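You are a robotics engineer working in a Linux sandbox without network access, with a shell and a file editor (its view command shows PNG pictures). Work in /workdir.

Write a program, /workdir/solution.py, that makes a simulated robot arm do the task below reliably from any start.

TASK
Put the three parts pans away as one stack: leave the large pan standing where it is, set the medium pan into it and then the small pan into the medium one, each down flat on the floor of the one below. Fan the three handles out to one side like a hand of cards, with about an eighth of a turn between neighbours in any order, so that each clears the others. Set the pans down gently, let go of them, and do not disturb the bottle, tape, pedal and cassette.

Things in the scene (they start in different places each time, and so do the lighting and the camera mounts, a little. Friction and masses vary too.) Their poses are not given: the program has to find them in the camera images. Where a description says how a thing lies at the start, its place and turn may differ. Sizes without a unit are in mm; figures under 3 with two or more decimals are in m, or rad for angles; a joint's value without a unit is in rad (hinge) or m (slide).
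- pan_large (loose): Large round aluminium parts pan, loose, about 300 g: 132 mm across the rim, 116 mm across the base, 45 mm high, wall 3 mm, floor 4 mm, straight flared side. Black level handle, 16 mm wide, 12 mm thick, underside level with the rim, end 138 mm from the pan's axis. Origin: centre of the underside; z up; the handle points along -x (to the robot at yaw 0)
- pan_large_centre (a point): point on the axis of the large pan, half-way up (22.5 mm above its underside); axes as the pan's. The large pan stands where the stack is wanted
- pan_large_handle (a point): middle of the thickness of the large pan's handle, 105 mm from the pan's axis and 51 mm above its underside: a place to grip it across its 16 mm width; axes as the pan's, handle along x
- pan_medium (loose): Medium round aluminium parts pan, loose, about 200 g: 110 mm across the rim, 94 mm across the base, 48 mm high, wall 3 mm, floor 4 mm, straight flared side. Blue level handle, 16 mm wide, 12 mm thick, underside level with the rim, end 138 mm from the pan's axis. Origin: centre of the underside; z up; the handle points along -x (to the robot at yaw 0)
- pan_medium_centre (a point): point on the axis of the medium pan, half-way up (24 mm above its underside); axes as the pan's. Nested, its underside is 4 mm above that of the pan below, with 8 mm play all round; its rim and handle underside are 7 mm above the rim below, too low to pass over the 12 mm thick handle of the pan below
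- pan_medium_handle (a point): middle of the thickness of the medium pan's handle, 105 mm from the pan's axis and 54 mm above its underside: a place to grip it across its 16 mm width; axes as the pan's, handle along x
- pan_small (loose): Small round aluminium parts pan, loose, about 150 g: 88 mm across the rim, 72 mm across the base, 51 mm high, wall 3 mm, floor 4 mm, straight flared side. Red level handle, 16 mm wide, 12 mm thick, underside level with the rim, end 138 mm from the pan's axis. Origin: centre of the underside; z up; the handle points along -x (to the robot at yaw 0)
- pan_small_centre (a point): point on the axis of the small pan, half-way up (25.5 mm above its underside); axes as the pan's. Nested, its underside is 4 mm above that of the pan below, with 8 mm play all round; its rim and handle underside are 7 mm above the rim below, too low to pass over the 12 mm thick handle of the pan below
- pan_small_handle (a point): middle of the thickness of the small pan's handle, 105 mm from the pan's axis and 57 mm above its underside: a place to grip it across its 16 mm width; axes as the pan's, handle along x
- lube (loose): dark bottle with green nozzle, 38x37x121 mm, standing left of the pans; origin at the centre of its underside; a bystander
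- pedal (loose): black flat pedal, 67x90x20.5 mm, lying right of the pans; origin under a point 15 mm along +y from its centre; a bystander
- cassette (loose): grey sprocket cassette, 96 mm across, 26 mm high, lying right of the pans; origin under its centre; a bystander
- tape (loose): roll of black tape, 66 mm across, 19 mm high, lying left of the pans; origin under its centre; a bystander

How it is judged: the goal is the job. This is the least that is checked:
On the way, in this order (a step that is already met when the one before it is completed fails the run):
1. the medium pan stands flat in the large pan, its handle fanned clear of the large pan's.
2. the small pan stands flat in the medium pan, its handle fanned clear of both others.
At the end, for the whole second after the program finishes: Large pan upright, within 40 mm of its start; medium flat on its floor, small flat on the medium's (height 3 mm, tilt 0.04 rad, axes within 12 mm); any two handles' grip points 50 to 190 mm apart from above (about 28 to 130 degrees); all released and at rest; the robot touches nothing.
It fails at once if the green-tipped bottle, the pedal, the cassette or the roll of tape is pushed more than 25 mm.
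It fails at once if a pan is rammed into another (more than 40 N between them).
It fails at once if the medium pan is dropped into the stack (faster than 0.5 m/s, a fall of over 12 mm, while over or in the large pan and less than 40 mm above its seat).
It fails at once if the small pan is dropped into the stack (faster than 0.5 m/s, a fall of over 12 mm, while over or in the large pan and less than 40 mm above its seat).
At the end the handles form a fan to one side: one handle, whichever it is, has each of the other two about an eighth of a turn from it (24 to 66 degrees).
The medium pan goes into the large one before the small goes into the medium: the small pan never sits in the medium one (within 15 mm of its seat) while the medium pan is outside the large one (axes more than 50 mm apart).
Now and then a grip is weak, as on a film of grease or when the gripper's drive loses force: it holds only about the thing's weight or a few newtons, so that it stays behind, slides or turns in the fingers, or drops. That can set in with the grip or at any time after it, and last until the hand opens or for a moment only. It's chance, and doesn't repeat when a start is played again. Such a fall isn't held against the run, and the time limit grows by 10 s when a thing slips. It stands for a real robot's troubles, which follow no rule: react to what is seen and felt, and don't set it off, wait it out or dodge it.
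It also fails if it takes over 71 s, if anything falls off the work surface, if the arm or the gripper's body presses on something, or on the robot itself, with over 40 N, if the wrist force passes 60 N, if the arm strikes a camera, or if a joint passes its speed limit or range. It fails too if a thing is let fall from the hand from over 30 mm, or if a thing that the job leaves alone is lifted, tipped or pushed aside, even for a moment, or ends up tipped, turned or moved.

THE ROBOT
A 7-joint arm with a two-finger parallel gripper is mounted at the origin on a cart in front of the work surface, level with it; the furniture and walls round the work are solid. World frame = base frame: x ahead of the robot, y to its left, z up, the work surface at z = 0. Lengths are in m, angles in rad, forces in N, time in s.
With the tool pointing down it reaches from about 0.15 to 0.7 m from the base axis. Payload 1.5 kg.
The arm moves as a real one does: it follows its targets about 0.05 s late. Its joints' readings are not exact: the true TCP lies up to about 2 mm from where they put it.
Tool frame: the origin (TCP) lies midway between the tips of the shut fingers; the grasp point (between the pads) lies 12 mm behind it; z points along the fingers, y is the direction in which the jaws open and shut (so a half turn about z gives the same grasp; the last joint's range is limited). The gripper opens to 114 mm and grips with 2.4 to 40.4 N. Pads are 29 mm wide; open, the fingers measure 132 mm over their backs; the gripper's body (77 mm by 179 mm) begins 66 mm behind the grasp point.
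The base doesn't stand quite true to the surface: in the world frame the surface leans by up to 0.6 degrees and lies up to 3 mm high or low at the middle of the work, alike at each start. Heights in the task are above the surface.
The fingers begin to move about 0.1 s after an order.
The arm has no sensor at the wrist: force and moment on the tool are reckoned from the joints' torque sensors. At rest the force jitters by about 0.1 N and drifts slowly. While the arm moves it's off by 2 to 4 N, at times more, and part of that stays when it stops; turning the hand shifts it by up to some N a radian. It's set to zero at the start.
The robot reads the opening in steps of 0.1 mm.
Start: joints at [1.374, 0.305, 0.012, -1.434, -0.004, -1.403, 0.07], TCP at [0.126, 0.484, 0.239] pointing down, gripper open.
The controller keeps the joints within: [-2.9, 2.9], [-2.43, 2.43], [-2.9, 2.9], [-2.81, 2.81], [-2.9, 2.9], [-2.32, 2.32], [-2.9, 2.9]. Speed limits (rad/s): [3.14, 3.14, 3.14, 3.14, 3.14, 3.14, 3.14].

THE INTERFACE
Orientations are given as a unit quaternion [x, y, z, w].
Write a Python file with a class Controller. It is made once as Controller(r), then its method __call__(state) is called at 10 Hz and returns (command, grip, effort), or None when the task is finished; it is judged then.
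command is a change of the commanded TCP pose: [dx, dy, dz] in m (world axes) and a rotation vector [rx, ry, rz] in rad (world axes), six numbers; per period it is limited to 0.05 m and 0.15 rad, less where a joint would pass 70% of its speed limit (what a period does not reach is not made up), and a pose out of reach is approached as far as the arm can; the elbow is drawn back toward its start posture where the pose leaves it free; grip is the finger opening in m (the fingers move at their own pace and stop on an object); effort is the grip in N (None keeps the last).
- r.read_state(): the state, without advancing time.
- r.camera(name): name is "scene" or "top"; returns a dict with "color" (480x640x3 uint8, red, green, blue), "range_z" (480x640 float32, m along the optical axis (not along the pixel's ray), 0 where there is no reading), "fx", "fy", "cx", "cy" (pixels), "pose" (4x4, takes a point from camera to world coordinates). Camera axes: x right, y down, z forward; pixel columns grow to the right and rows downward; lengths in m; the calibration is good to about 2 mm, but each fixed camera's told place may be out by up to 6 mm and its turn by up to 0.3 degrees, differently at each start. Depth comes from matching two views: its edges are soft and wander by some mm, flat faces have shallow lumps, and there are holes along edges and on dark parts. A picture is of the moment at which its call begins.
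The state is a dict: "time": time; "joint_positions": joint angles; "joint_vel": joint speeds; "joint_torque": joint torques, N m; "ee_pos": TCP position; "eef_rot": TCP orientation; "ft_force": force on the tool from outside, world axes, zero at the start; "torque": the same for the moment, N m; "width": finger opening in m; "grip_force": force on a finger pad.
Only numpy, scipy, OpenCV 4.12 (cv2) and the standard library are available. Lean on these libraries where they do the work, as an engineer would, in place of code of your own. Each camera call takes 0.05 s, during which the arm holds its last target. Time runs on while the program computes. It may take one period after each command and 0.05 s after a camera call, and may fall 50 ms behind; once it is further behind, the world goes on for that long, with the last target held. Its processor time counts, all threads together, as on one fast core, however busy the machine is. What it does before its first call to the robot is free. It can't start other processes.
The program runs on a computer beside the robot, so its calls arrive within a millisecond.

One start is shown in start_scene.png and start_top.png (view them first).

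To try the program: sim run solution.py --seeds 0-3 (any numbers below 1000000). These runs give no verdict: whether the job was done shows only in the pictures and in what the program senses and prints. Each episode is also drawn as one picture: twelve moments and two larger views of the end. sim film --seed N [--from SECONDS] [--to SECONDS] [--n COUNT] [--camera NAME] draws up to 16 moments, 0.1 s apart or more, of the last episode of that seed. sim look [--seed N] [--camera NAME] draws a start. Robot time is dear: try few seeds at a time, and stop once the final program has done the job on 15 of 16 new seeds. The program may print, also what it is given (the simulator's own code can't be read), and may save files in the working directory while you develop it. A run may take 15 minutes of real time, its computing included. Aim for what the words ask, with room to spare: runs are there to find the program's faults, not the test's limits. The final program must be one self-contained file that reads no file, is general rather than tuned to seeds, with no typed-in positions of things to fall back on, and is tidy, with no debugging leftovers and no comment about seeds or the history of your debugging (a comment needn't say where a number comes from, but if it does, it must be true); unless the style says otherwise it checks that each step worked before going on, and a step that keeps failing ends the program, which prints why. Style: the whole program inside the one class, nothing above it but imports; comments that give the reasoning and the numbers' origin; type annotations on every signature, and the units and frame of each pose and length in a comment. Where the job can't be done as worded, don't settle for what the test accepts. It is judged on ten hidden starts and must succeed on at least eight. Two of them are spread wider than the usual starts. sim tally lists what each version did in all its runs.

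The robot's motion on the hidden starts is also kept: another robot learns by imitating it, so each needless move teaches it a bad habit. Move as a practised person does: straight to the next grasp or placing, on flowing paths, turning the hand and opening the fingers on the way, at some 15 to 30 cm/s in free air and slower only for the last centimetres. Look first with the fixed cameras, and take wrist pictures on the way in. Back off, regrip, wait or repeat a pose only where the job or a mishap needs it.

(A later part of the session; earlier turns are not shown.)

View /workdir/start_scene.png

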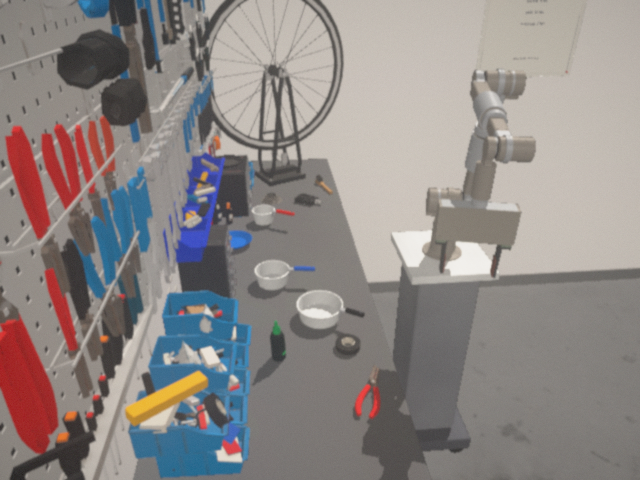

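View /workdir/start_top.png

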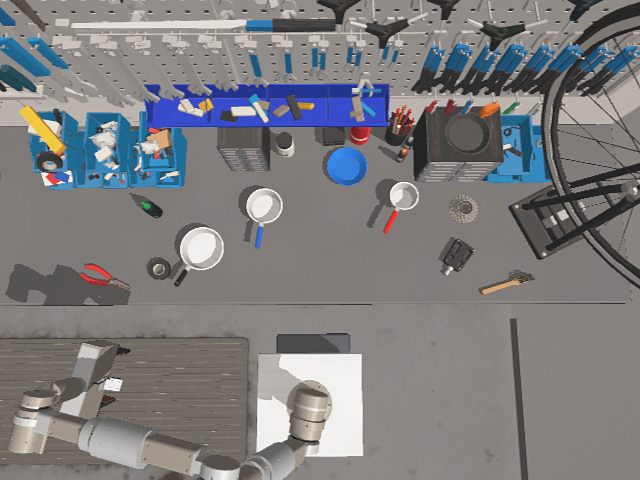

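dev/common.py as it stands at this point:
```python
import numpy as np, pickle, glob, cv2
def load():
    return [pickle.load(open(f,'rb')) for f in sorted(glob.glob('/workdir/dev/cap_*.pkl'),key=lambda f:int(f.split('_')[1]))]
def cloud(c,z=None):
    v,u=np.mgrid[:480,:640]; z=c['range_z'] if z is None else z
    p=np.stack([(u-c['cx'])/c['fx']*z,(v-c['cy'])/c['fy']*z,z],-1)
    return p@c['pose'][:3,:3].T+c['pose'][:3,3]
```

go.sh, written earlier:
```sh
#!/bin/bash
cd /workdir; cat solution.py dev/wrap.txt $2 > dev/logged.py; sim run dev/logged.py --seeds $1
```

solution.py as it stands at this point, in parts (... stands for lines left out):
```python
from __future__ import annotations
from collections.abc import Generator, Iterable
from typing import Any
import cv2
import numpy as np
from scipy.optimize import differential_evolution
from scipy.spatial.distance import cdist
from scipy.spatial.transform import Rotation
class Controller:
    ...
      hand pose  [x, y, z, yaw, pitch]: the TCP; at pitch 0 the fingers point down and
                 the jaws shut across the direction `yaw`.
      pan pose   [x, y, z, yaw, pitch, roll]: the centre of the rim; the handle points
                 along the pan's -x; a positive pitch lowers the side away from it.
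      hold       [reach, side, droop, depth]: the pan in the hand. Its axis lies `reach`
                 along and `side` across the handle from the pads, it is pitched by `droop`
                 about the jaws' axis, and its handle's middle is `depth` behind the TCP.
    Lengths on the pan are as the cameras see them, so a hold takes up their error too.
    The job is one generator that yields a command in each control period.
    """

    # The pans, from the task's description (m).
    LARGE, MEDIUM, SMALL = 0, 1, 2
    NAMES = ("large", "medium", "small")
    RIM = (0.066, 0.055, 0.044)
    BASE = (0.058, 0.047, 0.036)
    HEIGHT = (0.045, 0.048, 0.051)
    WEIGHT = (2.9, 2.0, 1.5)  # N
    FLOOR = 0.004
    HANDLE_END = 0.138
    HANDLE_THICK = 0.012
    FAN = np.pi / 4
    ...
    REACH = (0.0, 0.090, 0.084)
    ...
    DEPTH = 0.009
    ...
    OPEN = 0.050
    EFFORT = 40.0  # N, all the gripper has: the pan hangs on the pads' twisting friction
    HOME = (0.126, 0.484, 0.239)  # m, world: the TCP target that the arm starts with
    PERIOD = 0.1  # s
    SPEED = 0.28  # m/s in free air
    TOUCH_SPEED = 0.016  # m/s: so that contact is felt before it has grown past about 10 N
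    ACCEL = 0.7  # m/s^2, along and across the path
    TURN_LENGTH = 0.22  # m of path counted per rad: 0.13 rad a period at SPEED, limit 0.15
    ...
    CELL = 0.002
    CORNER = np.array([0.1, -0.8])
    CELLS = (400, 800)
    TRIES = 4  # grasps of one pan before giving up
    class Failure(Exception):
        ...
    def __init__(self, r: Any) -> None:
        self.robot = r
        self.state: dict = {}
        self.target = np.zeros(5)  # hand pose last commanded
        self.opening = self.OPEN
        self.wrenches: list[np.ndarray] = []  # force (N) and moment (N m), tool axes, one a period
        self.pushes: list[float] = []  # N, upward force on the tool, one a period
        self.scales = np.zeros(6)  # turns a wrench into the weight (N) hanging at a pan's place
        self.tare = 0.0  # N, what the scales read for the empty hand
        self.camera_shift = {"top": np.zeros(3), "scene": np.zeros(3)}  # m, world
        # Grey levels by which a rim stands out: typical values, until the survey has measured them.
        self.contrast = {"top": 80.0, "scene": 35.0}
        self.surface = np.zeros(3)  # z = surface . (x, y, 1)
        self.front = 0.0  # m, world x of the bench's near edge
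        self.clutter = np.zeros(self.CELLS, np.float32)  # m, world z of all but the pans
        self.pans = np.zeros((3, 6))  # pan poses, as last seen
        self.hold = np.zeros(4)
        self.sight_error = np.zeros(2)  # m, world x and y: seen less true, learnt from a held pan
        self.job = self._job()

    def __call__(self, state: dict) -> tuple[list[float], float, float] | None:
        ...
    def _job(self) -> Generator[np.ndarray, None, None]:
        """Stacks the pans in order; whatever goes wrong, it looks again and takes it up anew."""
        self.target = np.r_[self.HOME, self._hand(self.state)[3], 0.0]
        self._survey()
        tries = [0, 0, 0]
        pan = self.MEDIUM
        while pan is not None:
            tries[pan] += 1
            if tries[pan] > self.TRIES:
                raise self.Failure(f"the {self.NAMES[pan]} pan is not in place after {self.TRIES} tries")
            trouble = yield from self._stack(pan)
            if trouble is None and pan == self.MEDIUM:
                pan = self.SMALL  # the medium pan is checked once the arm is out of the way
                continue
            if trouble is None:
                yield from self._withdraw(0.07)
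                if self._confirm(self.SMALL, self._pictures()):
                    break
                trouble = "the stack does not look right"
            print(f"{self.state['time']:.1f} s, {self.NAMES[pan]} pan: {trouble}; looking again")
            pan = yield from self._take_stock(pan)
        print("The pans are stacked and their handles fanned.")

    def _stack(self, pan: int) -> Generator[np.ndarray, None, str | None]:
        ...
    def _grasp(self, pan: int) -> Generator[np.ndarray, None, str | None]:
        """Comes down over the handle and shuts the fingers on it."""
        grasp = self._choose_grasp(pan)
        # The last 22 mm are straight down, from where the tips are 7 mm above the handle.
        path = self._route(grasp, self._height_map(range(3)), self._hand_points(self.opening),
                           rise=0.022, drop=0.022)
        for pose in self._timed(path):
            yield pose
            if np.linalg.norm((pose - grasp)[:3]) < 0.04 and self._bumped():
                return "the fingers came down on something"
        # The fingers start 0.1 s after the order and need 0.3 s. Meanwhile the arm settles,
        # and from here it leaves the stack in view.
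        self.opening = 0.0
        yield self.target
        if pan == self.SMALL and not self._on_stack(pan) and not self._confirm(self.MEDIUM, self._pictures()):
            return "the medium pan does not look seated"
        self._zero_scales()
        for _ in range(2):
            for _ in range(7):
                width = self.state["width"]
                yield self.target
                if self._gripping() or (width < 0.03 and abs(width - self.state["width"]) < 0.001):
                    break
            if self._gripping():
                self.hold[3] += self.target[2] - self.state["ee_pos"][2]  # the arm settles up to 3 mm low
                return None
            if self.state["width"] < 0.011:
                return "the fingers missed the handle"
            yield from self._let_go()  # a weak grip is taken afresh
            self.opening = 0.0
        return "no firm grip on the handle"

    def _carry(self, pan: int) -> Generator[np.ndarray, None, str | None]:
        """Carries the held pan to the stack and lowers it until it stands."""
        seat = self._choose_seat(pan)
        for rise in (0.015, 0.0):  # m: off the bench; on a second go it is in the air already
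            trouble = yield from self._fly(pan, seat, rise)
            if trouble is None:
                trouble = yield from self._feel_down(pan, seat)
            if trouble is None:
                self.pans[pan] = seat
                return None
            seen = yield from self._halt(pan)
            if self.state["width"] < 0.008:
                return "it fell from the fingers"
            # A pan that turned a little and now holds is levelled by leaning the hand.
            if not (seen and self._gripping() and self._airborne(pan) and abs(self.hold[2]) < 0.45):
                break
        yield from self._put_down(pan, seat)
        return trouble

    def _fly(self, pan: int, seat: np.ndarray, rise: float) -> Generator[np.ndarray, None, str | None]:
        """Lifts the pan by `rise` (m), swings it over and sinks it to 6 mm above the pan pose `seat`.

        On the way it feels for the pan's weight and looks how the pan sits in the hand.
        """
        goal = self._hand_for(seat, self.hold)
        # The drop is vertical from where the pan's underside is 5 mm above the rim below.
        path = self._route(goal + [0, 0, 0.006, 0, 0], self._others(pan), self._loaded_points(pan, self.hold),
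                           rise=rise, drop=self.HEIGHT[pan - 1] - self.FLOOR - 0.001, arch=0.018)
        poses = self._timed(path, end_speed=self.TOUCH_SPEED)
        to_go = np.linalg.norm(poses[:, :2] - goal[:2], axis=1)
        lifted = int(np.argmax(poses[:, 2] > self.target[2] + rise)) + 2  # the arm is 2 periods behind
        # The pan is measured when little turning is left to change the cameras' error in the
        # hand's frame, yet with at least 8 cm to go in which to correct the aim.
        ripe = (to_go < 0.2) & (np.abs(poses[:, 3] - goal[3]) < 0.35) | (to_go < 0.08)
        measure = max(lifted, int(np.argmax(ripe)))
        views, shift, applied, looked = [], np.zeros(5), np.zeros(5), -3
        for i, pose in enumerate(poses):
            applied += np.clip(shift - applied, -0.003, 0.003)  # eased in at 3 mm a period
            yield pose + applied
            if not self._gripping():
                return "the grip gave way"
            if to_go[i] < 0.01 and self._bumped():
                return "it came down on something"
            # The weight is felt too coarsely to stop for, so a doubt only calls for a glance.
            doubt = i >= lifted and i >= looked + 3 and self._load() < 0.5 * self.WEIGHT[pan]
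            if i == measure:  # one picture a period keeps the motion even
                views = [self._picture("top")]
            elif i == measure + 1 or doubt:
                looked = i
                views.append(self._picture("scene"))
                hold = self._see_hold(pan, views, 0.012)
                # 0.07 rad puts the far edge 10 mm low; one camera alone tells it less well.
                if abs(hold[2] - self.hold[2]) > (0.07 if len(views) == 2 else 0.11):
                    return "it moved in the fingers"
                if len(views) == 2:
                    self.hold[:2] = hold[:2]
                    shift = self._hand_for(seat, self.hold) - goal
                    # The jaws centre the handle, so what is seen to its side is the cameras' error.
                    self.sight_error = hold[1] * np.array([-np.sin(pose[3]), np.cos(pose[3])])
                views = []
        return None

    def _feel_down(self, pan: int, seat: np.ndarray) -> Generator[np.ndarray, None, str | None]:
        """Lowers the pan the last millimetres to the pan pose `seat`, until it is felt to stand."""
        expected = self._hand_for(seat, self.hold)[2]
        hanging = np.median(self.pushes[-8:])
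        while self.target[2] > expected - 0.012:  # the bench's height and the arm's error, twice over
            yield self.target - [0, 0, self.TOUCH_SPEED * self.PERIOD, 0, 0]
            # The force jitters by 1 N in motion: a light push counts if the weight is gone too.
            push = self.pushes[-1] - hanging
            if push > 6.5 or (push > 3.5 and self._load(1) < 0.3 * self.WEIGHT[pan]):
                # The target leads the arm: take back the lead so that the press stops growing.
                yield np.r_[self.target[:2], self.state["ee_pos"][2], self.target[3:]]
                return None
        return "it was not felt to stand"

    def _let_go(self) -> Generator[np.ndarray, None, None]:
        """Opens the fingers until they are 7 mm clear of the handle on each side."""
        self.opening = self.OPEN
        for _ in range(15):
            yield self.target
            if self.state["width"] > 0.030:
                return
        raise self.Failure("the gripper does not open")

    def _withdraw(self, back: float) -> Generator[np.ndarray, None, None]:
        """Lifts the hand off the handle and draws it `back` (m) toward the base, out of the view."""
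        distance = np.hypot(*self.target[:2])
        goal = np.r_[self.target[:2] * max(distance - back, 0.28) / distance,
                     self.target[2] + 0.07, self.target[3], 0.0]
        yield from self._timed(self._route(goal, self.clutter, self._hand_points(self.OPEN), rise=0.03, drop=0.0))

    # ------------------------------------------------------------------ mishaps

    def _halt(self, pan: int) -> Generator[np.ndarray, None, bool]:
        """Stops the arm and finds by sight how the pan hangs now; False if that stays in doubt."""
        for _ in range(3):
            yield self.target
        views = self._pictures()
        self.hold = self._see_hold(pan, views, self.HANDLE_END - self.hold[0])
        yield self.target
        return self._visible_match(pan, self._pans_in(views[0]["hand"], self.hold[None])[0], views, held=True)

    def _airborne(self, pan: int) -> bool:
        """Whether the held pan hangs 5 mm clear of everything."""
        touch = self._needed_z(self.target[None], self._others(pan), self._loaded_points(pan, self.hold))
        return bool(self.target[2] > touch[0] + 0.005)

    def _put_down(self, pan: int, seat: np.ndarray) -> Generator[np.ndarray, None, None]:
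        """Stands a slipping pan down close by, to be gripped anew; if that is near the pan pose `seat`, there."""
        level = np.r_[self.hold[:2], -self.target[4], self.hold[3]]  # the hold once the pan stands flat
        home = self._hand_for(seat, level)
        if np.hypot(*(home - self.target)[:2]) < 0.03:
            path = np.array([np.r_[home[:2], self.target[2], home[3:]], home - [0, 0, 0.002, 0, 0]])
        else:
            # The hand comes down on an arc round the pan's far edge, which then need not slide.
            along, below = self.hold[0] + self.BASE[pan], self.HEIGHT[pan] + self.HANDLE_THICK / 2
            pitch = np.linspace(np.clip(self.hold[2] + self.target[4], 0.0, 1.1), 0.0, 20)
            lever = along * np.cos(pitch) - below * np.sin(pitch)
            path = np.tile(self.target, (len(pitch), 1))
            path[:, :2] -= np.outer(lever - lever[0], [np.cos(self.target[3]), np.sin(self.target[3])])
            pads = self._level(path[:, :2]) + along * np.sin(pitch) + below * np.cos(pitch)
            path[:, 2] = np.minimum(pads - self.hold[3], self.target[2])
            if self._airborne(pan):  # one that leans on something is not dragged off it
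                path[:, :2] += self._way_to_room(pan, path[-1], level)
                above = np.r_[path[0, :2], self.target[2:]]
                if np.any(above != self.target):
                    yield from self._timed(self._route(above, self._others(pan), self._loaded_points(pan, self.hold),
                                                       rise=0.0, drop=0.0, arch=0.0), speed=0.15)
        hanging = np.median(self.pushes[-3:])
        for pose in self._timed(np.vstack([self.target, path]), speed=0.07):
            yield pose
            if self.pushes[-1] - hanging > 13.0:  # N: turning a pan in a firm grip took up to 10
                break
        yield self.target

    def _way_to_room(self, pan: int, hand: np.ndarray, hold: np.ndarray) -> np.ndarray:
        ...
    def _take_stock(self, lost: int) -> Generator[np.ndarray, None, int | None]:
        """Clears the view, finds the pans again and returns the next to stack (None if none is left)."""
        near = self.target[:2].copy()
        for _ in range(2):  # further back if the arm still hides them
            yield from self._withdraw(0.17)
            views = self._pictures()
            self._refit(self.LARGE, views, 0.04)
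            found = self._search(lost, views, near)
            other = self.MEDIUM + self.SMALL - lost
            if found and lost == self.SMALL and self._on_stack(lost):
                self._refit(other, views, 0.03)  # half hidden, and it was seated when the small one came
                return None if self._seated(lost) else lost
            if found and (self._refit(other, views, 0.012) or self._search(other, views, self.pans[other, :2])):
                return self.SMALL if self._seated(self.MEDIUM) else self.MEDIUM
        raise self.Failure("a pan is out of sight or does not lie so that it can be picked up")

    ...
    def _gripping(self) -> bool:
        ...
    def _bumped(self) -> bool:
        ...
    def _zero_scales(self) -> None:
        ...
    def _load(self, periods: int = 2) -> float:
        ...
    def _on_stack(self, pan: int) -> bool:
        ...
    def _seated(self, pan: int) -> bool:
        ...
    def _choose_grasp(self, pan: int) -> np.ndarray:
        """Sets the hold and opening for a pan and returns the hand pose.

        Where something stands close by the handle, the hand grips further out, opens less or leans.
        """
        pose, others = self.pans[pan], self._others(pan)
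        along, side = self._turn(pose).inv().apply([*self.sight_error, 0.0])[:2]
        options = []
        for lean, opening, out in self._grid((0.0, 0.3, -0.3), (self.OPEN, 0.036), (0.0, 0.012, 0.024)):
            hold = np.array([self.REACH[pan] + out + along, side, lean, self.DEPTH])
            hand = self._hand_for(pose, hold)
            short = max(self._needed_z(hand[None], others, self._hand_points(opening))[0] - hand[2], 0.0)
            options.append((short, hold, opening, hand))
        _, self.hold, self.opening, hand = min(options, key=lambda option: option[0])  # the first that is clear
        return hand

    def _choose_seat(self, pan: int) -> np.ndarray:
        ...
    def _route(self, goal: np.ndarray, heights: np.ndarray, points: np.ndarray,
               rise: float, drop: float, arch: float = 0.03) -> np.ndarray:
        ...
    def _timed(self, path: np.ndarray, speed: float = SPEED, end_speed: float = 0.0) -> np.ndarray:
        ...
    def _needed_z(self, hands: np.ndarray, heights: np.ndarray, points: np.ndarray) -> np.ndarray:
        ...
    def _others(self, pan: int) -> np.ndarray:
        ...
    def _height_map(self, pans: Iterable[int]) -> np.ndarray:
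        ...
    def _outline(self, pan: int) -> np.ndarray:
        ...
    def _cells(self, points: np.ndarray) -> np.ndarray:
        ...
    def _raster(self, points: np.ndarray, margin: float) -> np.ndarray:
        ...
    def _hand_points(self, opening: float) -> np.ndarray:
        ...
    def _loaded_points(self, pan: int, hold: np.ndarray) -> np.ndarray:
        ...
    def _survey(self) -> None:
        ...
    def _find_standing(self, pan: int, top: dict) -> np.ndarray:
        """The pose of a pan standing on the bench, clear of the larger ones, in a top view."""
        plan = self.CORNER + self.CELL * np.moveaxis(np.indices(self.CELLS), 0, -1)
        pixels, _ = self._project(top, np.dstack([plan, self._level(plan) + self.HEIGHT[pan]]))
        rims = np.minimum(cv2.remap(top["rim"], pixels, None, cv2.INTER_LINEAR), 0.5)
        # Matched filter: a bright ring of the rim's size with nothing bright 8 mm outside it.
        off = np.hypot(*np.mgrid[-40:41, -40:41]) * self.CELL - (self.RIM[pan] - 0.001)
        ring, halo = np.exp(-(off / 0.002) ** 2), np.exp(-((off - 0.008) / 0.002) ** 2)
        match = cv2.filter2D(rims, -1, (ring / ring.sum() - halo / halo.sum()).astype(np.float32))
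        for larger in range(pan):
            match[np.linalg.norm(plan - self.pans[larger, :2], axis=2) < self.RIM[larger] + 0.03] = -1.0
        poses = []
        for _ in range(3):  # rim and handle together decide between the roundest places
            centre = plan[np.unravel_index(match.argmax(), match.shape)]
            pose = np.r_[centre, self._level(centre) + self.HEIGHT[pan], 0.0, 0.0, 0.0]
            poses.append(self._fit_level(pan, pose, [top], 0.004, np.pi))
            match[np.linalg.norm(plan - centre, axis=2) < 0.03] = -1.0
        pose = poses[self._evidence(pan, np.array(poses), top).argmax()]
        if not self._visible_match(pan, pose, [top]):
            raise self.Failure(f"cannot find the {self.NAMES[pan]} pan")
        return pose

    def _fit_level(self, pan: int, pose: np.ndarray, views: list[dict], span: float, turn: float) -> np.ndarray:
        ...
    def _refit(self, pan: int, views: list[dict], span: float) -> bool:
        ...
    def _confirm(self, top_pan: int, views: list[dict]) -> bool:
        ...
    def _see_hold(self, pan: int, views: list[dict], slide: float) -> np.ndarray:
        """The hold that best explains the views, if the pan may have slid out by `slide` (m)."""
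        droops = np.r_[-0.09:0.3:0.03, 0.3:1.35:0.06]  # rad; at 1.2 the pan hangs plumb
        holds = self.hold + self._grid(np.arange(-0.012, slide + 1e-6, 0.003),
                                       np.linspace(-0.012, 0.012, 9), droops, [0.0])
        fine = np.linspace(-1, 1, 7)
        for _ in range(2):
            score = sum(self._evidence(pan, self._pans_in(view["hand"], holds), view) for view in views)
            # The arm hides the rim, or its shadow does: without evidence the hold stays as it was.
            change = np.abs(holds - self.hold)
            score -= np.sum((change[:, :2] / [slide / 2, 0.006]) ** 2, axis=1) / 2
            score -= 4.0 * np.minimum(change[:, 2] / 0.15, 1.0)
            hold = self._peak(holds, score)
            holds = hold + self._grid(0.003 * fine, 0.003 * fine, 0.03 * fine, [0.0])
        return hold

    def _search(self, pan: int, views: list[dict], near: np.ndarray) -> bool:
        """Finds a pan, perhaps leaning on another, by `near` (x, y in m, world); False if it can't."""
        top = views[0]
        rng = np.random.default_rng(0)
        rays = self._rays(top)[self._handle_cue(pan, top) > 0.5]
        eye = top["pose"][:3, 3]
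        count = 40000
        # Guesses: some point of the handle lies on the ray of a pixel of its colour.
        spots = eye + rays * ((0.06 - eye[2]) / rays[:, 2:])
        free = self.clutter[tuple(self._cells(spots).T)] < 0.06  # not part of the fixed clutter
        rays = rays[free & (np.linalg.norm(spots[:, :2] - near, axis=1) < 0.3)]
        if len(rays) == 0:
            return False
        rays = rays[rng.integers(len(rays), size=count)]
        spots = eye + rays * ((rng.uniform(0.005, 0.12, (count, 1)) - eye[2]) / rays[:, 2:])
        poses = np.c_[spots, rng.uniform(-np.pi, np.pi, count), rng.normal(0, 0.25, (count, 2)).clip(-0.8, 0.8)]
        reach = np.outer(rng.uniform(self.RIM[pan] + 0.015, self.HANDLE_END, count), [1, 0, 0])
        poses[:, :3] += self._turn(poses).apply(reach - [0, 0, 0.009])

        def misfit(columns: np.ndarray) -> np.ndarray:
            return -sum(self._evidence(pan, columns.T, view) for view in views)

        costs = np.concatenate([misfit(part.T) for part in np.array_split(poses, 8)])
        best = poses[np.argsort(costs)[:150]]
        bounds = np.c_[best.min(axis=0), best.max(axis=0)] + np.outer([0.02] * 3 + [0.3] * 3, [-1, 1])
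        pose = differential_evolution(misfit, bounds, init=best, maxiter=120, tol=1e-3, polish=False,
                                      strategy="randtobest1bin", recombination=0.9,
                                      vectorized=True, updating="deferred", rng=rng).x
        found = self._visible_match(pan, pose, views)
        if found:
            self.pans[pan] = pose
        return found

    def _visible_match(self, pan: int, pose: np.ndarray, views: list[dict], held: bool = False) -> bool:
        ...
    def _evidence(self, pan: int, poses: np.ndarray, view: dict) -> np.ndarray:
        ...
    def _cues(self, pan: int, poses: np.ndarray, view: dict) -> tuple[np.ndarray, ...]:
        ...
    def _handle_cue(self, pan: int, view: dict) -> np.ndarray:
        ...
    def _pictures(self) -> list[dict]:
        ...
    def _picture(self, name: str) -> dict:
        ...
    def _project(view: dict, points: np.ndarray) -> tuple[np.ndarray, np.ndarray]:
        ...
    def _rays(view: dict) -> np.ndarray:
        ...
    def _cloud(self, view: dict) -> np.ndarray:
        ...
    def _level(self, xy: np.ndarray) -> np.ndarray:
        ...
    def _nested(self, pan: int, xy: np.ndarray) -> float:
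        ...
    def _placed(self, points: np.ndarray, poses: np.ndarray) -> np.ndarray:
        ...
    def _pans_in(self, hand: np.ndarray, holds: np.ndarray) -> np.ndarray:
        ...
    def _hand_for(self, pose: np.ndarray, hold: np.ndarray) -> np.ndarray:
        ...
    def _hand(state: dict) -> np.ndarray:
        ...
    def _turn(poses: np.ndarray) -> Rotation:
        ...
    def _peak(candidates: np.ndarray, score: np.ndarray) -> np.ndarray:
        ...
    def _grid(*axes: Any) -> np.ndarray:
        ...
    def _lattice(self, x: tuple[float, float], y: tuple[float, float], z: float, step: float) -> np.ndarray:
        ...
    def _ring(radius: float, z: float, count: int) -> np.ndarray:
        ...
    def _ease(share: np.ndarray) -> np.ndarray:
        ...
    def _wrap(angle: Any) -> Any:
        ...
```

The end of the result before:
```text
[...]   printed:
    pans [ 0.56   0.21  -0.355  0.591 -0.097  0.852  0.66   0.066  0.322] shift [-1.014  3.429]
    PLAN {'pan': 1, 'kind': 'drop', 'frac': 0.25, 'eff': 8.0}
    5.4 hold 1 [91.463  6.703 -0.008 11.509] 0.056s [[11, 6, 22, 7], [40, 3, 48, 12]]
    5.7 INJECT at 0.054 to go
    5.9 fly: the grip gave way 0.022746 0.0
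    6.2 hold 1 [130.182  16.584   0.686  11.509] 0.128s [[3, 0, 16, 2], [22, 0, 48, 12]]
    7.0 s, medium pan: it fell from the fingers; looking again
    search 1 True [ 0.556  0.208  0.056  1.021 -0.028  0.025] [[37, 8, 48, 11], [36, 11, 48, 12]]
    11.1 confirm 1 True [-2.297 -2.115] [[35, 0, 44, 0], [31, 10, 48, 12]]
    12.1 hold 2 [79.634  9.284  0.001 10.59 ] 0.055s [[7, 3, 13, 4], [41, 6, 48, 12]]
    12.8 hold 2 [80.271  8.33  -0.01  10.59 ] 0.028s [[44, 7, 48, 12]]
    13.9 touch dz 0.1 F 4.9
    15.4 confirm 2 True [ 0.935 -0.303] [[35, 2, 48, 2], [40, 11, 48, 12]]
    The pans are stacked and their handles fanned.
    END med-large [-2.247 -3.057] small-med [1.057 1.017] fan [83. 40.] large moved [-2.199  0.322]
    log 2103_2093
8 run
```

```bash
cd /workdir/dev; cat > a4.py <<'E'
import sys;sys.path.insert(0,'/workdir')
from common import *
from solution import Controller as C
np.set_printoptions(suppress=True,linewidth=200,precision=1)
for f in sorted(glob.glob('logs/*.pkl')):
    d=pickle.load(open(f,'rb'));n=f[5:-4];c=C(None);log=d['log']
    V=[v for g in sorted(glob.glob('logs/v%s*'%n)) for v in pickle.load(open(g,'rb'))]
    for v in V:
        v['range_z']=v['range_z'].astype('f4');v['rim']=np.minimum(cv2.morphologyEx(v['color'].min(2),cv2.MORPH_TOPHAT,cv2.getStructuringElement(2,(5,5))).astype('f4')/d['contrast'][v['name']],1)
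    T=[i for i in range(1,len(log)) if log[i]['tag']=='_let_go' and log[i-1]['tag']=='_feel_down']
    for i in T:
        h=c._hand(log[i-2]);pan=1 if abs(c._wrap(h[3]-d['pans'][1,3]))<.3 else 2
        dx=d['pans'][pan,:2]-h[:2];u=np.array([np.cos(h[3]),np.sin(h[3])]);truth=np.array([dx@u,dx@[-u[1],u[0]]])
        j=i-1
        while log[j]['tag'] in('_fly','_feel_down'):j-=1
        vs=[v for v in V if log[j]['time']<v['time']<log[i]['time']]
        print(n,pan,'truth',truth*1e3,'yaw %.2f'%h[3],'xy',h[:2]*1e3,'cmd err',(h-log[i-2]['cmd'])[:2]*1e3,'yaw off %.3f'%(d['pans'][pan,3]-h[3]))
        base=np.array([c.REACH[pan],0,0,.0105]);m=np.arange(-.014,.0141,.001);H=base+c._grid(m,m,[0],[0])
        for v in vs:
            s=c._evidence(pan,c._pans_in(v['hand'],H),v);b=c._peak(H,s)
            print('     %-5s dyaw %.2f togo %3.0f'%(v['name'],v['hand'][3]-h[3],np.hypot(*(v['hand']-h)[:2])*1e3),(b[:2]-truth)*1e3,[round(float(x.sum())) for x in c._cues(pan,c._pans_in(v['hand'],b[None]),v)],'pitch %.3f'%v['hand'][4])
E
python3 a4.py
```

```text
0149_2036 1 truth [91.   0.2] yaw 0.14 xy [419.1  -0.6] cmd err [ 0.1 -0.2] yaw off 0.006
     top   dyaw -0.01 togo  41 [-1.   0.9] [22, 0, 31, 1] pitch 0.008
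     scene dyaw -0.01 togo  22 [-0.7  3.2] [23, 6, 48, 12] pitch 0.007
0149_2036 2 truth [85.5 -0.3] yaw -1.34 xy [490.6  96.9] cmd err [ 0.2 -0.1] yaw off -0.023
     top   dyaw 0.36 togo 125 [-0.1 -1.1] [28, 2, 47, 4] pitch 0.003
     scene dyaw 0.24 togo 104 [-1.8  0.3] [20, 9, 38, 12] pitch -0.008
1261_2039 1 truth [85.  -6.2] yaw 1.09 xy [ 486.7 -203. ] cmd err [ 0.4 -0.4] yaw off -0.011
     top   dyaw -0.35 togo 129 [2.8 2.2] [11, 4, 24, 10] pitch -0.005
     scene dyaw -0.24 togo  99 [3.3 1.3] [43, 3, 48, 12] pitch -0.008
1261_2039 2 truth [89.   2.4] yaw -0.49 xy [460.4 -89.1] cmd err [ 0.2 -0.4] yaw off -0.014
     top   dyaw 1.40 togo  56 [-6.4 -6.3] [5, 4, 11, 9] pitch 0.006
     scene dyaw 1.29 togo  50 [-4.7 -7.2] [43, 6, 48, 12] pitch 0.006
     scene dyaw -0.00 togo   1 [-0.6  0.2] [42, 6, 48, 12] pitch 0.001
1615_2035 1 truth [93.2  4.6] yaw 1.62 xy [531.7  64.8] cmd err [ 0.2 -0.4] yaw off 0.065
     scene dyaw -1.60 togo 250 [-4.1  3.6] [43, 5, 48, 12] pitch 0.003
     top   dyaw -0.37 togo  77 [2.6 2. ] [4, 4, 22, 6] pitch -0.001
     scene dyaw -0.26 togo  61 [ 2.6 -4. ] [27, 8, 48, 12] pitch 0.005
2103_2093 2 truth [80.9 10. ] yaw 0.30 xy [482.8 174.9] cmd err [ 0.1 -0.1] yaw off -0.007
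     top   dyaw 0.00 togo 159 [-0.8 -1.1] [7, 3, 13, 4] pitch 0.007
     scene dyaw 0.00 togo 143 [-1.7  0.1] [41, 6, 48, 12] pitch -0.006
     scene dyaw 0.01 togo   2 [-1.  -2.9] [44, 7, 48, 12] pitch -0.000
2367_2038 1 truth [92.1 -1.8] yaw -1.50 xy [ 625.7 -148.4] cmd err [ 1.1 -0. ] yaw off 0.032
     top   dyaw 0.17 togo 202 [-4.5  0.9] [34, 2, 48, 5] pitch -0.000
     scene dyaw 0.13 togo 176 [-14.2   3.3] [29, 9, 47, 12] pitch 0.006
     scene dyaw -0.01 togo  16 [-12.9   1.9] [21, 9, 46, 12] pitch -0.004
     scene dyaw 0.00 togo   0 [-10.5   2.7] [28, 9, 48, 12] pitch -0.004
2583_2077 1 truth [97.3 -7.2] yaw -1.01 xy [ 450.2 -179. ] cmd err [ 0.1 -0.3] yaw off 0.003
     top   dyaw 0.30 togo 125 [-4.5  5. ] [25, 0, 33, 0] pitch -0.000
     scene dyaw 0.21 togo  99 [-4.5  3.2] [23, 5, 48, 12] pitch -0.001
3561_2080 1 truth [90.9  3.2] yaw -0.30 xy [ 424.4 -332.6] cmd err [ 0.6 -0.8] yaw off -0.011
     top   dyaw -0.08 togo 206 [-0.2  0.5] [32, 0, 35, 7] pitch -0.002
     scene dyaw -0.08 togo 194 [-1.1  2.7] [39, 5, 48, 12] pitch -0.000
3561_2080 2 truth [85.1 -1.5] yaw 0.48 xy [ 436.6 -402.4] cmd err [ 0.  -0.2] yaw off -0.047
     top   dyaw -0.18 togo 218 [4.8 8.1] [5, 4, 18, 7] pitch 0.003
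     scene dyaw -0.15 togo 189 [1.5 6.6] [45, 7, 48, 12] pitch 0.004
```

```bash
cd /workdir; python3 - <<'E'
s=open('solution.py').read()
def rep(a,b):
    global s
    assert s.count(a)==1,a
    s=s.replace(a,b)
def between(a,b,new):
    global s
    i=s.index(a);j=s.index(b,i);s=s[:i]+new+s[j:]
rep("    Lengths on the pan are as the cameras see them, so a hold takes up their error too.\n","")
rep("""        self.sight_error = np.zeros(2)  # m, world x and y: seen less true, learnt from a held pan
""","""        self.seat = np.zeros(6)  # pan pose in the stack that the held pan is bound for
        self.small_covered = False  # the medium pan came down on the small one, which may have moved
""")
between("            if trouble is None and pan == self.MEDIUM:","            print(f\"{self.state","""            if trouble is None and pan == self.MEDIUM:
                if not self.small_covered:
                    pan = self.SMALL  # the medium pan is checked once the arm is out of the way
                    continue
                trouble = "it had been lying on the small pan"
            if trouble is None:
                yield from self._withdraw(0.07)
                if self._confirm(self.SMALL, self._pictures()):
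                    break
                trouble = "the stack does not look right"
""")
rep("""  # the arm settles up to 3 mm low
""","""  # the arm settles up to 3 mm low
                self._calibrate(self._see_hold(pan, [self._picture("top")], 0.012))
""")
between("    def _carry(","    def _withdraw(",'''    def _carry(self, pan: int) -> Generator[np.ndarray, None, str | None]:
        """Carries the held pan to the stack and lowers it until it stands."""
        self.seat = self._choose_seat(pan)
        for rise in (0.015, 0.0):  # m: off the bench; on a second go it is in the air already
            trouble = yield from self._fly(pan, rise)
            if trouble is None:
                trouble = yield from self._feel_down(pan)
            if trouble is None:
                self.pans[pan] = self.seat
                return None
            seen = yield from self._halt(pan)
            if self.state["width"] < 0.008:
                return "it fell from the fingers"
            # A pan that turned a little and now holds is levelled by leaning the hand.
            if not (seen and self._gripping() and self._airborne(pan) and abs(self.hold[2]) < 0.45):
                break
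        yield from self._put_down(pan)
        return trouble

    def _fly(self, pan: int, rise: float) -> Generator[np.ndarray, None, str | None]:
        """Lifts the pan by `rise` (m), swings it over and sinks it to 6 mm above its seat.

        On the way it feels for the pan's weight and looks how the pan sits in the hand.
        """
        goal = self._hand_for(self.seat, self.hold)
        # The drop is vertical from where the pan's underside is 5 mm above the rim below.
        path = self._route(goal + [0, 0, 0.006, 0, 0], self._others(pan), self._loaded_points(pan, self.hold),
                           rise=rise, drop=self.HEIGHT[pan - 1] - self.FLOOR - 0.001, arch=0.018)
        poses = self._timed(path, end_speed=self.TOUCH_SPEED)
        to_go = np.linalg.norm(poses[:, :2] - goal[:2], axis=1)
        # A first glance checks that the pan came up with the hand, which lags by 2 periods.
        lifted = int(np.argmax(poses[:, 2] > self.target[2] + rise)) + 2
        # Both cameras measure it near the stack, when little turning is left that could
        # change their error in the hand's frame.
        measure = max(lifted, int(np.argmax((to_go < 0.18) & (np.abs(poses[:, 3] - goal[3]) < 0.35))))
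        views, shift, applied, looked = [], np.zeros(5), np.zeros(5), -3
        most = np.array([0.003, 0.003, 0.003, 0.0, 0.03])  # m and rad a period, to ease a correction in
        for i, pose in enumerate(poses):
            applied += np.clip(shift - applied, -most, most)
            yield pose + applied
            if not self._gripping():
                return "the grip gave way"
            if to_go[i] < 0.01 and self._bumped():
                return "it came down on something"
            # The weight is felt too coarsely to stop for, so a doubt only calls for a glance.
            doubt = i > lifted and i >= looked + 3 and self._load() < 0.5 * self.WEIGHT[pan]
            if i == measure:  # one picture a period keeps the motion even
                views = [self._picture("top")]
            elif i == measure + 1 or i == lifted < measure - 1 or doubt:
                looked = i
                views.append(self._picture("scene"))
                hold = self._see_hold(pan, views, 0.012)
                turned = abs(hold[2] - self.hold[2])
                if turned > 0.11:  # rad: its far edge is 15 mm lower, half the room that the arch leaves
                    return "it moved in the fingers"
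                if len(views) == 2:
                    self._calibrate(hold)
                    if turned > 0.045:  # rad: more than the fit's scatter
                        self.hold[2] = hold[2]
                    shift = self._hand_for(self.seat, self.hold) - goal
                views = []
        return None

    def _feel_down(self, pan: int) -> Generator[np.ndarray, None, str | None]:
        """Lowers the pan the last millimetres, until it is felt to stand."""
        expected = self._hand_for(self.seat, self.hold)[2]
        hanging = np.median(self.pushes[-8:])
        while self.target[2] > expected - 0.012:  # m: twice the errors of bench height and arm
            yield self.target - [0, 0, self.TOUCH_SPEED * self.PERIOD, 0, 0]
            # The force jitters by 1 N in motion: a light push counts if the weight is gone too.
            push = self.pushes[-1] - hanging
            if push > 6.5 or (push > 3.5 and self._load(1) < 0.3 * self.WEIGHT[pan]):
                return None
        return "it was not felt to stand"

    def _let_go(self) -> Generator[np.ndarray, None, None]:
        """Opens the fingers until they are 7 mm clear of the handle on each side."""
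        self.opening = self.OPEN
        pose = self._eased()
        for _ in range(15):
            yield pose
            if self.state["width"] > 0.030:
                return
        raise self.Failure("the gripper does not open")

    def _eased(self) -> np.ndarray:
        """The target without its downward lead on the arm, so that a press stops growing."""
        return np.r_[self.target[:2], max(self.target[2], self.state["ee_pos"][2]), self.target[3:]]

''')
rep("""        for _ in range(3):
            yield self.target
        views = self._pictures()""","""        pose = self._eased()
        for _ in range(3):
            yield pose
        views = self._pictures()""")
rep('''def _put_down(self, pan: int, seat: np.ndarray) -> Generator[np.ndarray, None, None]:
        """Stands a slipping pan down close by, to be gripped anew; if that is near the pan pose `seat`, there."""''','''def _put_down(self, pan: int) -> Generator[np.ndarray, None, None]:
        """Stands a slipping pan down close by, to be gripped anew; in the stack if it is nearly there."""''')
rep("home = self._hand_for(seat, level)","home = self._hand_for(self.seat, level)")
rep("speed=0.07):","speed=0.045):")
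rep("""took up to 10
                break
        yield self.target
""","""took up to 10
                return
""")
between("            found = self._search(lost","        raise self.Failure(\"a pan is out","""            if not self._search(lost, views, near):
                continue
            if lost == self.SMALL and self._on_stack(lost):
                self._refit(self.MEDIUM, views, 0.03)  # half hidden, and it was seated when the small one came
                return None if self._seated(lost) else lost
            other = self.MEDIUM + self.SMALL - lost
            both = self._refit(other, views, 0.012) or self._search(other, views, self.pans[other, :2])
            if (both or lost == self.MEDIUM) and not self._seated(self.MEDIUM):
                gap = cdist(self._outline(self.MEDIUM)[:, :2], self._outline(self.SMALL)[:, :2]).min()
                self.small_covered = not both or gap < 0.005
                return self.MEDIUM
            if both:
                return self.SMALL
""")
rep("""        along, side = self._turn(pose).inv().apply([*self.sight_error, 0.0])[:2]
""","")
rep("out + along, side, lean","out, 0.0, lean")
rep("[slide / 2, 0.006]","[slide / 2.5, 0.004]")
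rep("    def _search(",'''    def _calibrate(self, hold: np.ndarray) -> None:
        """Takes over a hold as seen. The jaws centre the handle, so its `side` is the cameras' error."""
        error = hold[1] * np.array([-np.sin(self.target[3]), np.cos(self.target[3]), 0.0])  # m, world
        for shift in self.camera_shift.values():
            shift -= error
        self.pans[:, :3] -= error
        self.seat[:3] -= error
        self.clutter = np.roll(self.clutter, np.rint(-error[:2] / self.CELL).astype(int), axis=(0, 1))
        self.hold[:2] = hold[0], 0.0

    def _search(''')
open('solution.py','w').write(s)
s=open('dev/wrap.txt').read()
rep("def _fly(s,pan,seat,rise):\n        s.cur=pan;s.seat=seat\n        t=yield from super()._fly(pan,seat,rise)","def _fly(s,pan,rise):\n        s.cur=pan\n        t=yield from super()._fly(pan,rise)")
rep("        s.seat=seat\n","")
s=s.replace("_put_down(s,pan,seat)","_put_down(s,pan)").replace("_put_down(pan,seat)","_put_down(pan)")
rep("s.p0=s.pans.copy();","s.p0=s.pans.copy();s.sh0=s.camera_shift['top'].copy();")
rep("(s.pans[0]-s.p0[0])[:2]*1e3","((s.pans[0]-s.p0[0])[:3]-s.camera_shift['top']+s.sh0)[:2]*1e3")
open('dev/wrap.txt','w').write(s)
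E
rm dev/logs/*; dev/go.sh 31,21,33,6,25,20 | grep -v drawn
```

```text
seed 31: ran (16.2 s, 0.3 s of it while the program computed)
  peaks (forces smoothed over 0.04 s; joint_speed as a share of its limit): {'wrist_N': 6.07, 'joint_speed': 0.6}
  printed:
    pans [ 0.531 -0.126  0.318  0.632  0.182 -0.576  0.511  0.037  0.985] shift [-1.99  -1.768]
    3.5 hold 1 [89.943  3.272 -0.005 11.572] 0.024s [[27, 6, 40, 8]]
    4.1 hold 1 [89.422  0.627 -0.006 11.572] 0.039s [[28, 6, 47, 12]]
    5.4 hold 1 [85.094 -4.469  0.111 11.572] 0.048s [[10, 4, 18, 9], [38, 3, 48, 12]]
    5.4 fly: it moved in the fingers 0.01581 39.998629689216614
    5.7 hold 1 [83.53  -4.849  0.122 11.572] 0.112s [[16, 4, 24, 7], [39, 3, 48, 12]]
    6.5 hold 1 [83.397 -4.791  0.129 11.572] 0.050s [[20, 4, 30, 5], [42, 2, 48, 12]]
    7.8 touch dz 1.5 F 9.2
    9.9 confirm 1 True [1.501 0.511] [[27, 11, 38, 12], [24, 0, 40, 2]]
    10.3 hold 2 [84.421  0.458 -0.004  9.676] 0.024s [[9, 1, 15, 4]]
    10.8 hold 2 [83.201 -1.362 -0.004  9.676] 0.024s [[40, 6, 48, 12]]
    11.9 hold 2 [86.029 -1.135 -0.008  9.676] 0.047s [[18, 1, 26, 2], [42, 6, 48, 12]]
    13.2 touch dz 0.2 F 3.9
    14.7 confirm 2 True [ 0.761 -0.956] [[38, 0, 48, 2], [33, 10, 48, 12]]
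    The pans are stacked and their handles fanned.
    END med-large [1.781 0.407] small-med [ 0.978 -0.462] fan [ 44. -47.] large moved [ 0.45  -0.028]
    log 1261_2205
seed 21: ran (17.16 s, 0.21 s of it while the program computed)
  peaks (forces smoothed over 0.04 s; joint_speed as a share of its limit): {'wrist_N': 5.29, 'joint_speed': 0.47}
  printed:
    pans [ 0.511 -0.356 -1.075  0.544 -0.049 -0.499  0.546  0.18  -0.178] shift [-0.93  -0.999]
    3.8 hold 1 [91.986  5.284 -0.002 10.729] 0.024s [[28, 0, 34, 0]]
    4.4 hold 1 [90.284  1.392 -0.002 10.729] 0.024s [[44, 5, 48, 12]]
    5.1 hold 1 [92.129 -1.502  0.009 10.729] 0.048s [[25, 0, 29, 2], [39, 4, 48, 12]]
    6.7 touch dz 0.7 F 6.2
    10.0 confirm 1 True [-1.38  -1.253] [[32, 11, 48, 12], [36, 0, 48, 3]]
    10.4 hold 2 [84.548  2.098 -0.006  9.73 ] 0.028s [[32, 5, 41, 7]]
    11.0 hold 2 [83.493  0.862 -0.008  9.73 ] 0.024s [[44, 7, 48, 12]]
    12.6 hold 2 [82.309 -2.366  0.005  9.73 ] 0.050s [[13, 4, 22, 7], [36, 7, 48, 12]]
    13.6 hold 2 [85.322  2.758  0.     9.73 ] 0.028s [[35, 7, 48, 12]]
    14.2 touch dz 2.1 F 4.0
    15.7 confirm 2 True [-0.098 -2.853] [[19, 0, 33, 0], [33, 10, 48, 12]]
    The pans are stacked and their handles fanned.
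    END med-large [-1.31  -1.735] small-med [ 0.256 -2.782] fan [44. 87.] large moved [0.458 0.645]
    log 3561_2207
seed 33: ran (15.58 s, 0.23 s of it while the program computed)
  peaks (forces smoothed over 0.04 s; joint_speed as a share of its limit): {'wrist_N': 6.96, 'joint_speed': 0.83}
  printed:
    pans [ 0.598 -0.196 -0.524  0.637  0.327 -0.136  0.632  0.008 -0.809] shift [-4.031 -0.25 ]
    3.3 hold 1 [103.232   0.377   0.291  12.234] 0.023s [[39, 4, 48, 6]]
    3.9 hold 1 [103.138   1.3     0.299  12.234] 0.024s [[41, 6, 48, 12]]
    5.4 hold 1 [102.499   0.678   0.291  12.234] 0.046s [[37, 4, 48, 5], [39, 5, 48, 12]]
    7.1 touch dz -0.7 F 3.7
    9.6 confirm 1 True [ 0.726 -2.642] [[35, 11, 48, 12], [0, 1, 1, 3]]
    10.0 hold 2 [83.969 -2.418 -0.005 11.685] 0.028s [[35, 5, 46, 7]]
    10.6 hold 2 [82.301  1.045  0.007 11.685] 0.028s [[29, 7, 38, 12]]
    11.0 hold 2 [82.156  0.918 -0.006 11.685] 0.048s [[31, 5, 42, 6], [26, 8, 40, 12]]
    11.4 hold 2 [81.552 -3.903 -0.004 11.685] 0.023s [[25, 11, 42, 12]]
    12.6 touch dz -0.2 F 6.9
    14.1 confirm 2 True [-0.301 -4.248] [[32, 0, 48, 0], [34, 11, 48, 12]]
    The pans are stacked and their handles fanned.
    END med-large [ 0.6   -2.074] small-med [-0.425 -4.306] fan [ 46. -45.] large moved [ 0.003 -0.494]
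    log 1963_2210
seed 6: ran (16.52 s, 0.23 s of it while the program computed)
  peaks (forces smoothed over 0.04 s; joint_speed as a share of its limit): {'wrist_N': 9.88, 'joint_speed': 0.42}
  printed:
    pans [ 0.561 -0.18  -0.375  0.54   0.108 -0.113  0.573  0.362  0.264] shift [3.244 0.5  ]
    3.5 hold 1 [90.576 -0.655 -0.005 10.941] 0.024s [[24, 2, 32, 7]]
    4.1 hold 1 [90.839  0.781 -0.004 10.941] 0.032s [[34, 5, 48, 12]]
    4.9 hold 1 [90.524  3.311  0.001 10.941] 0.056s [[23, 3, 36, 8], [24, 7, 36, 12]]
    6.3 touch dz -1.0 F 10.4
    9.3 confirm 1 True [1.365 0.284] [[37, 11, 48, 12], [32, 9, 48, 12]]
    9.7 hold 2 [85.568 -1.702 -0.002 10.067] 0.028s [[24, 7, 28, 8]]
    10.3 hold 2 [85.917  0.042 -0.013 10.067] 0.024s [[41, 7, 48, 12]]
    11.8 hold 2 [85.475 -1.56  -0.009 10.067] 0.052s [[13, 1, 19, 2], [34, 7, 48, 12]]
    13.5 touch dz -1.2 F 3.9
    15.0 confirm 2 True [ 0.347 -0.944] [[28, 0, 32, 0], [31, 10, 48, 12]]
    The pans are stacked and their handles fanned.
    END med-large [2.271 0.738] small-med [ 0.011 -1.15 ] fan [-43.  46.] large moved [ 0.025 -0.287]
    log 1802_2211
seed 25: ran (15.59 s, 0.19 s of it while the program computed)
  peaks (forces smoothed over 0.04 s; joint_speed as a share of its limit): {'wrist_N': 10.7, 'joint_speed': 0.53}
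  printed:
    pans [ 0.498 -0.258 -0.223  0.595  0.146 -0.062  0.504 -0.007  0.575] shift [-2.177  2.478]
    3.5 hold 1 [90.96  -0.11   0.    11.394] 0.024s [[26, 2, 34, 6]]
    4.0 hold 1 [91.138  0.031 -0.006 11.394] 0.024s [[30, 6, 48, 12]]
    4.9 hold 1 [92.531 -2.238  0.006 11.394] 0.060s [[25, 0, 35, 1], [25, 5, 48, 12]]
    5.3 hold 1 [91.114 -0.916 -0.002 11.394] 0.023s [[23, 5, 40, 12]]
    5.6 hold 1 [91.215 -2.534  0.001 11.394] 0.024s [[23, 5, 39, 12]]
    6.7 touch dz -1.7 F 9.8
    9.4 confirm 1 True [ 0.743 -2.59 ] [[33, 11, 48, 12], [20, 4, 38, 7]]
    9.8 hold 2 [85.43   3.487  0.005 10.144] 0.024s [[21, 0, 26, 3]]
    10.3 hold 2 [86.007  1.297 -0.005 10.144] 0.028s [[28, 7, 48, 12]]
    10.8 hold 2 [85.454  1.644  0.007 10.144] 0.052s [[16, 2, 28, 3], [25, 6, 48, 12]]
    12.6 touch dz -0.4 F 7.0
    14.1 confirm 2 True [ 1.625 -1.118] [[29, 0, 35, 2], [21, 10, 48, 12]]
    The pans are stacked and their handles fanned.
    END med-large [ 0.434 -2.686] small-med [ 0.719 -1.528] fan [-44.  44.] large moved [-0.174 -0.413]
    log 2583_2243
seed 20: ran (16.01 s, 0.21 s of it while the program computed)
  peaks (forces smoothed over 0.04 s; joint_speed as a share of its limit): {'wrist_N': 6.83, 'joint_speed': 0.56}
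  printed:
    pans [ 0.596  0.05  -0.219  0.541 -0.249  0.325  0.532  0.254 -0.553] shift [-1.438  0.497]
    4.6 hold 1 [91.38  -4.94  -0.006 10.559] 0.028s [[11, 0, 32, 3]]
    5.2 hold 1 [89.175  0.05  -0.006 10.559] 0.024s [[21, 5, 48, 12]]
    5.7 hold 1 [91.391  0.905 -0.013 10.559] 0.048s [[14, 3, 35, 6], [20, 5, 48, 12]]
    7.4 touch dz 0.1 F 7.2
    9.9 confirm 1 True [ 2.378 -1.255] [[33, 11, 48, 12], [35, 10, 48, 12]]
    10.3 hold 2 [83.192 -3.015 -0.009 10.67 ] 0.023s [[35, 4, 48, 6]]
    10.9 hold 2 [84.295  0.085 -0.01  10.67 ] 0.028s [[40, 7, 45, 12]]
    11.3 hold 2 [83.287 -0.086 -0.011 10.67 ] 0.052s [[35, 4, 48, 5], [32, 7, 41, 12]]
    11.6 hold 2 [87.163 -1.069 -0.003 10.67 ] 0.028s [[26, 8, 37, 12]]
    12.0 hold 2 [86.797 -1.53  -0.001 10.67 ] 0.024s [[27, 8, 37, 12]]
    13.0 touch dz -0.8 F 4.4
    14.5 confirm 2 True [ 0.181 -2.422] [[34, 4, 48, 6], [37, 11, 48, 12]]
    The pans are stacked and their handles fanned.
    END med-large [ 2.481 -1.152] small-med [ 0.02  -2.272] fan [ 43. -46.] large moved [-0.031  0.187]
    log 0500_2246
6 run
```

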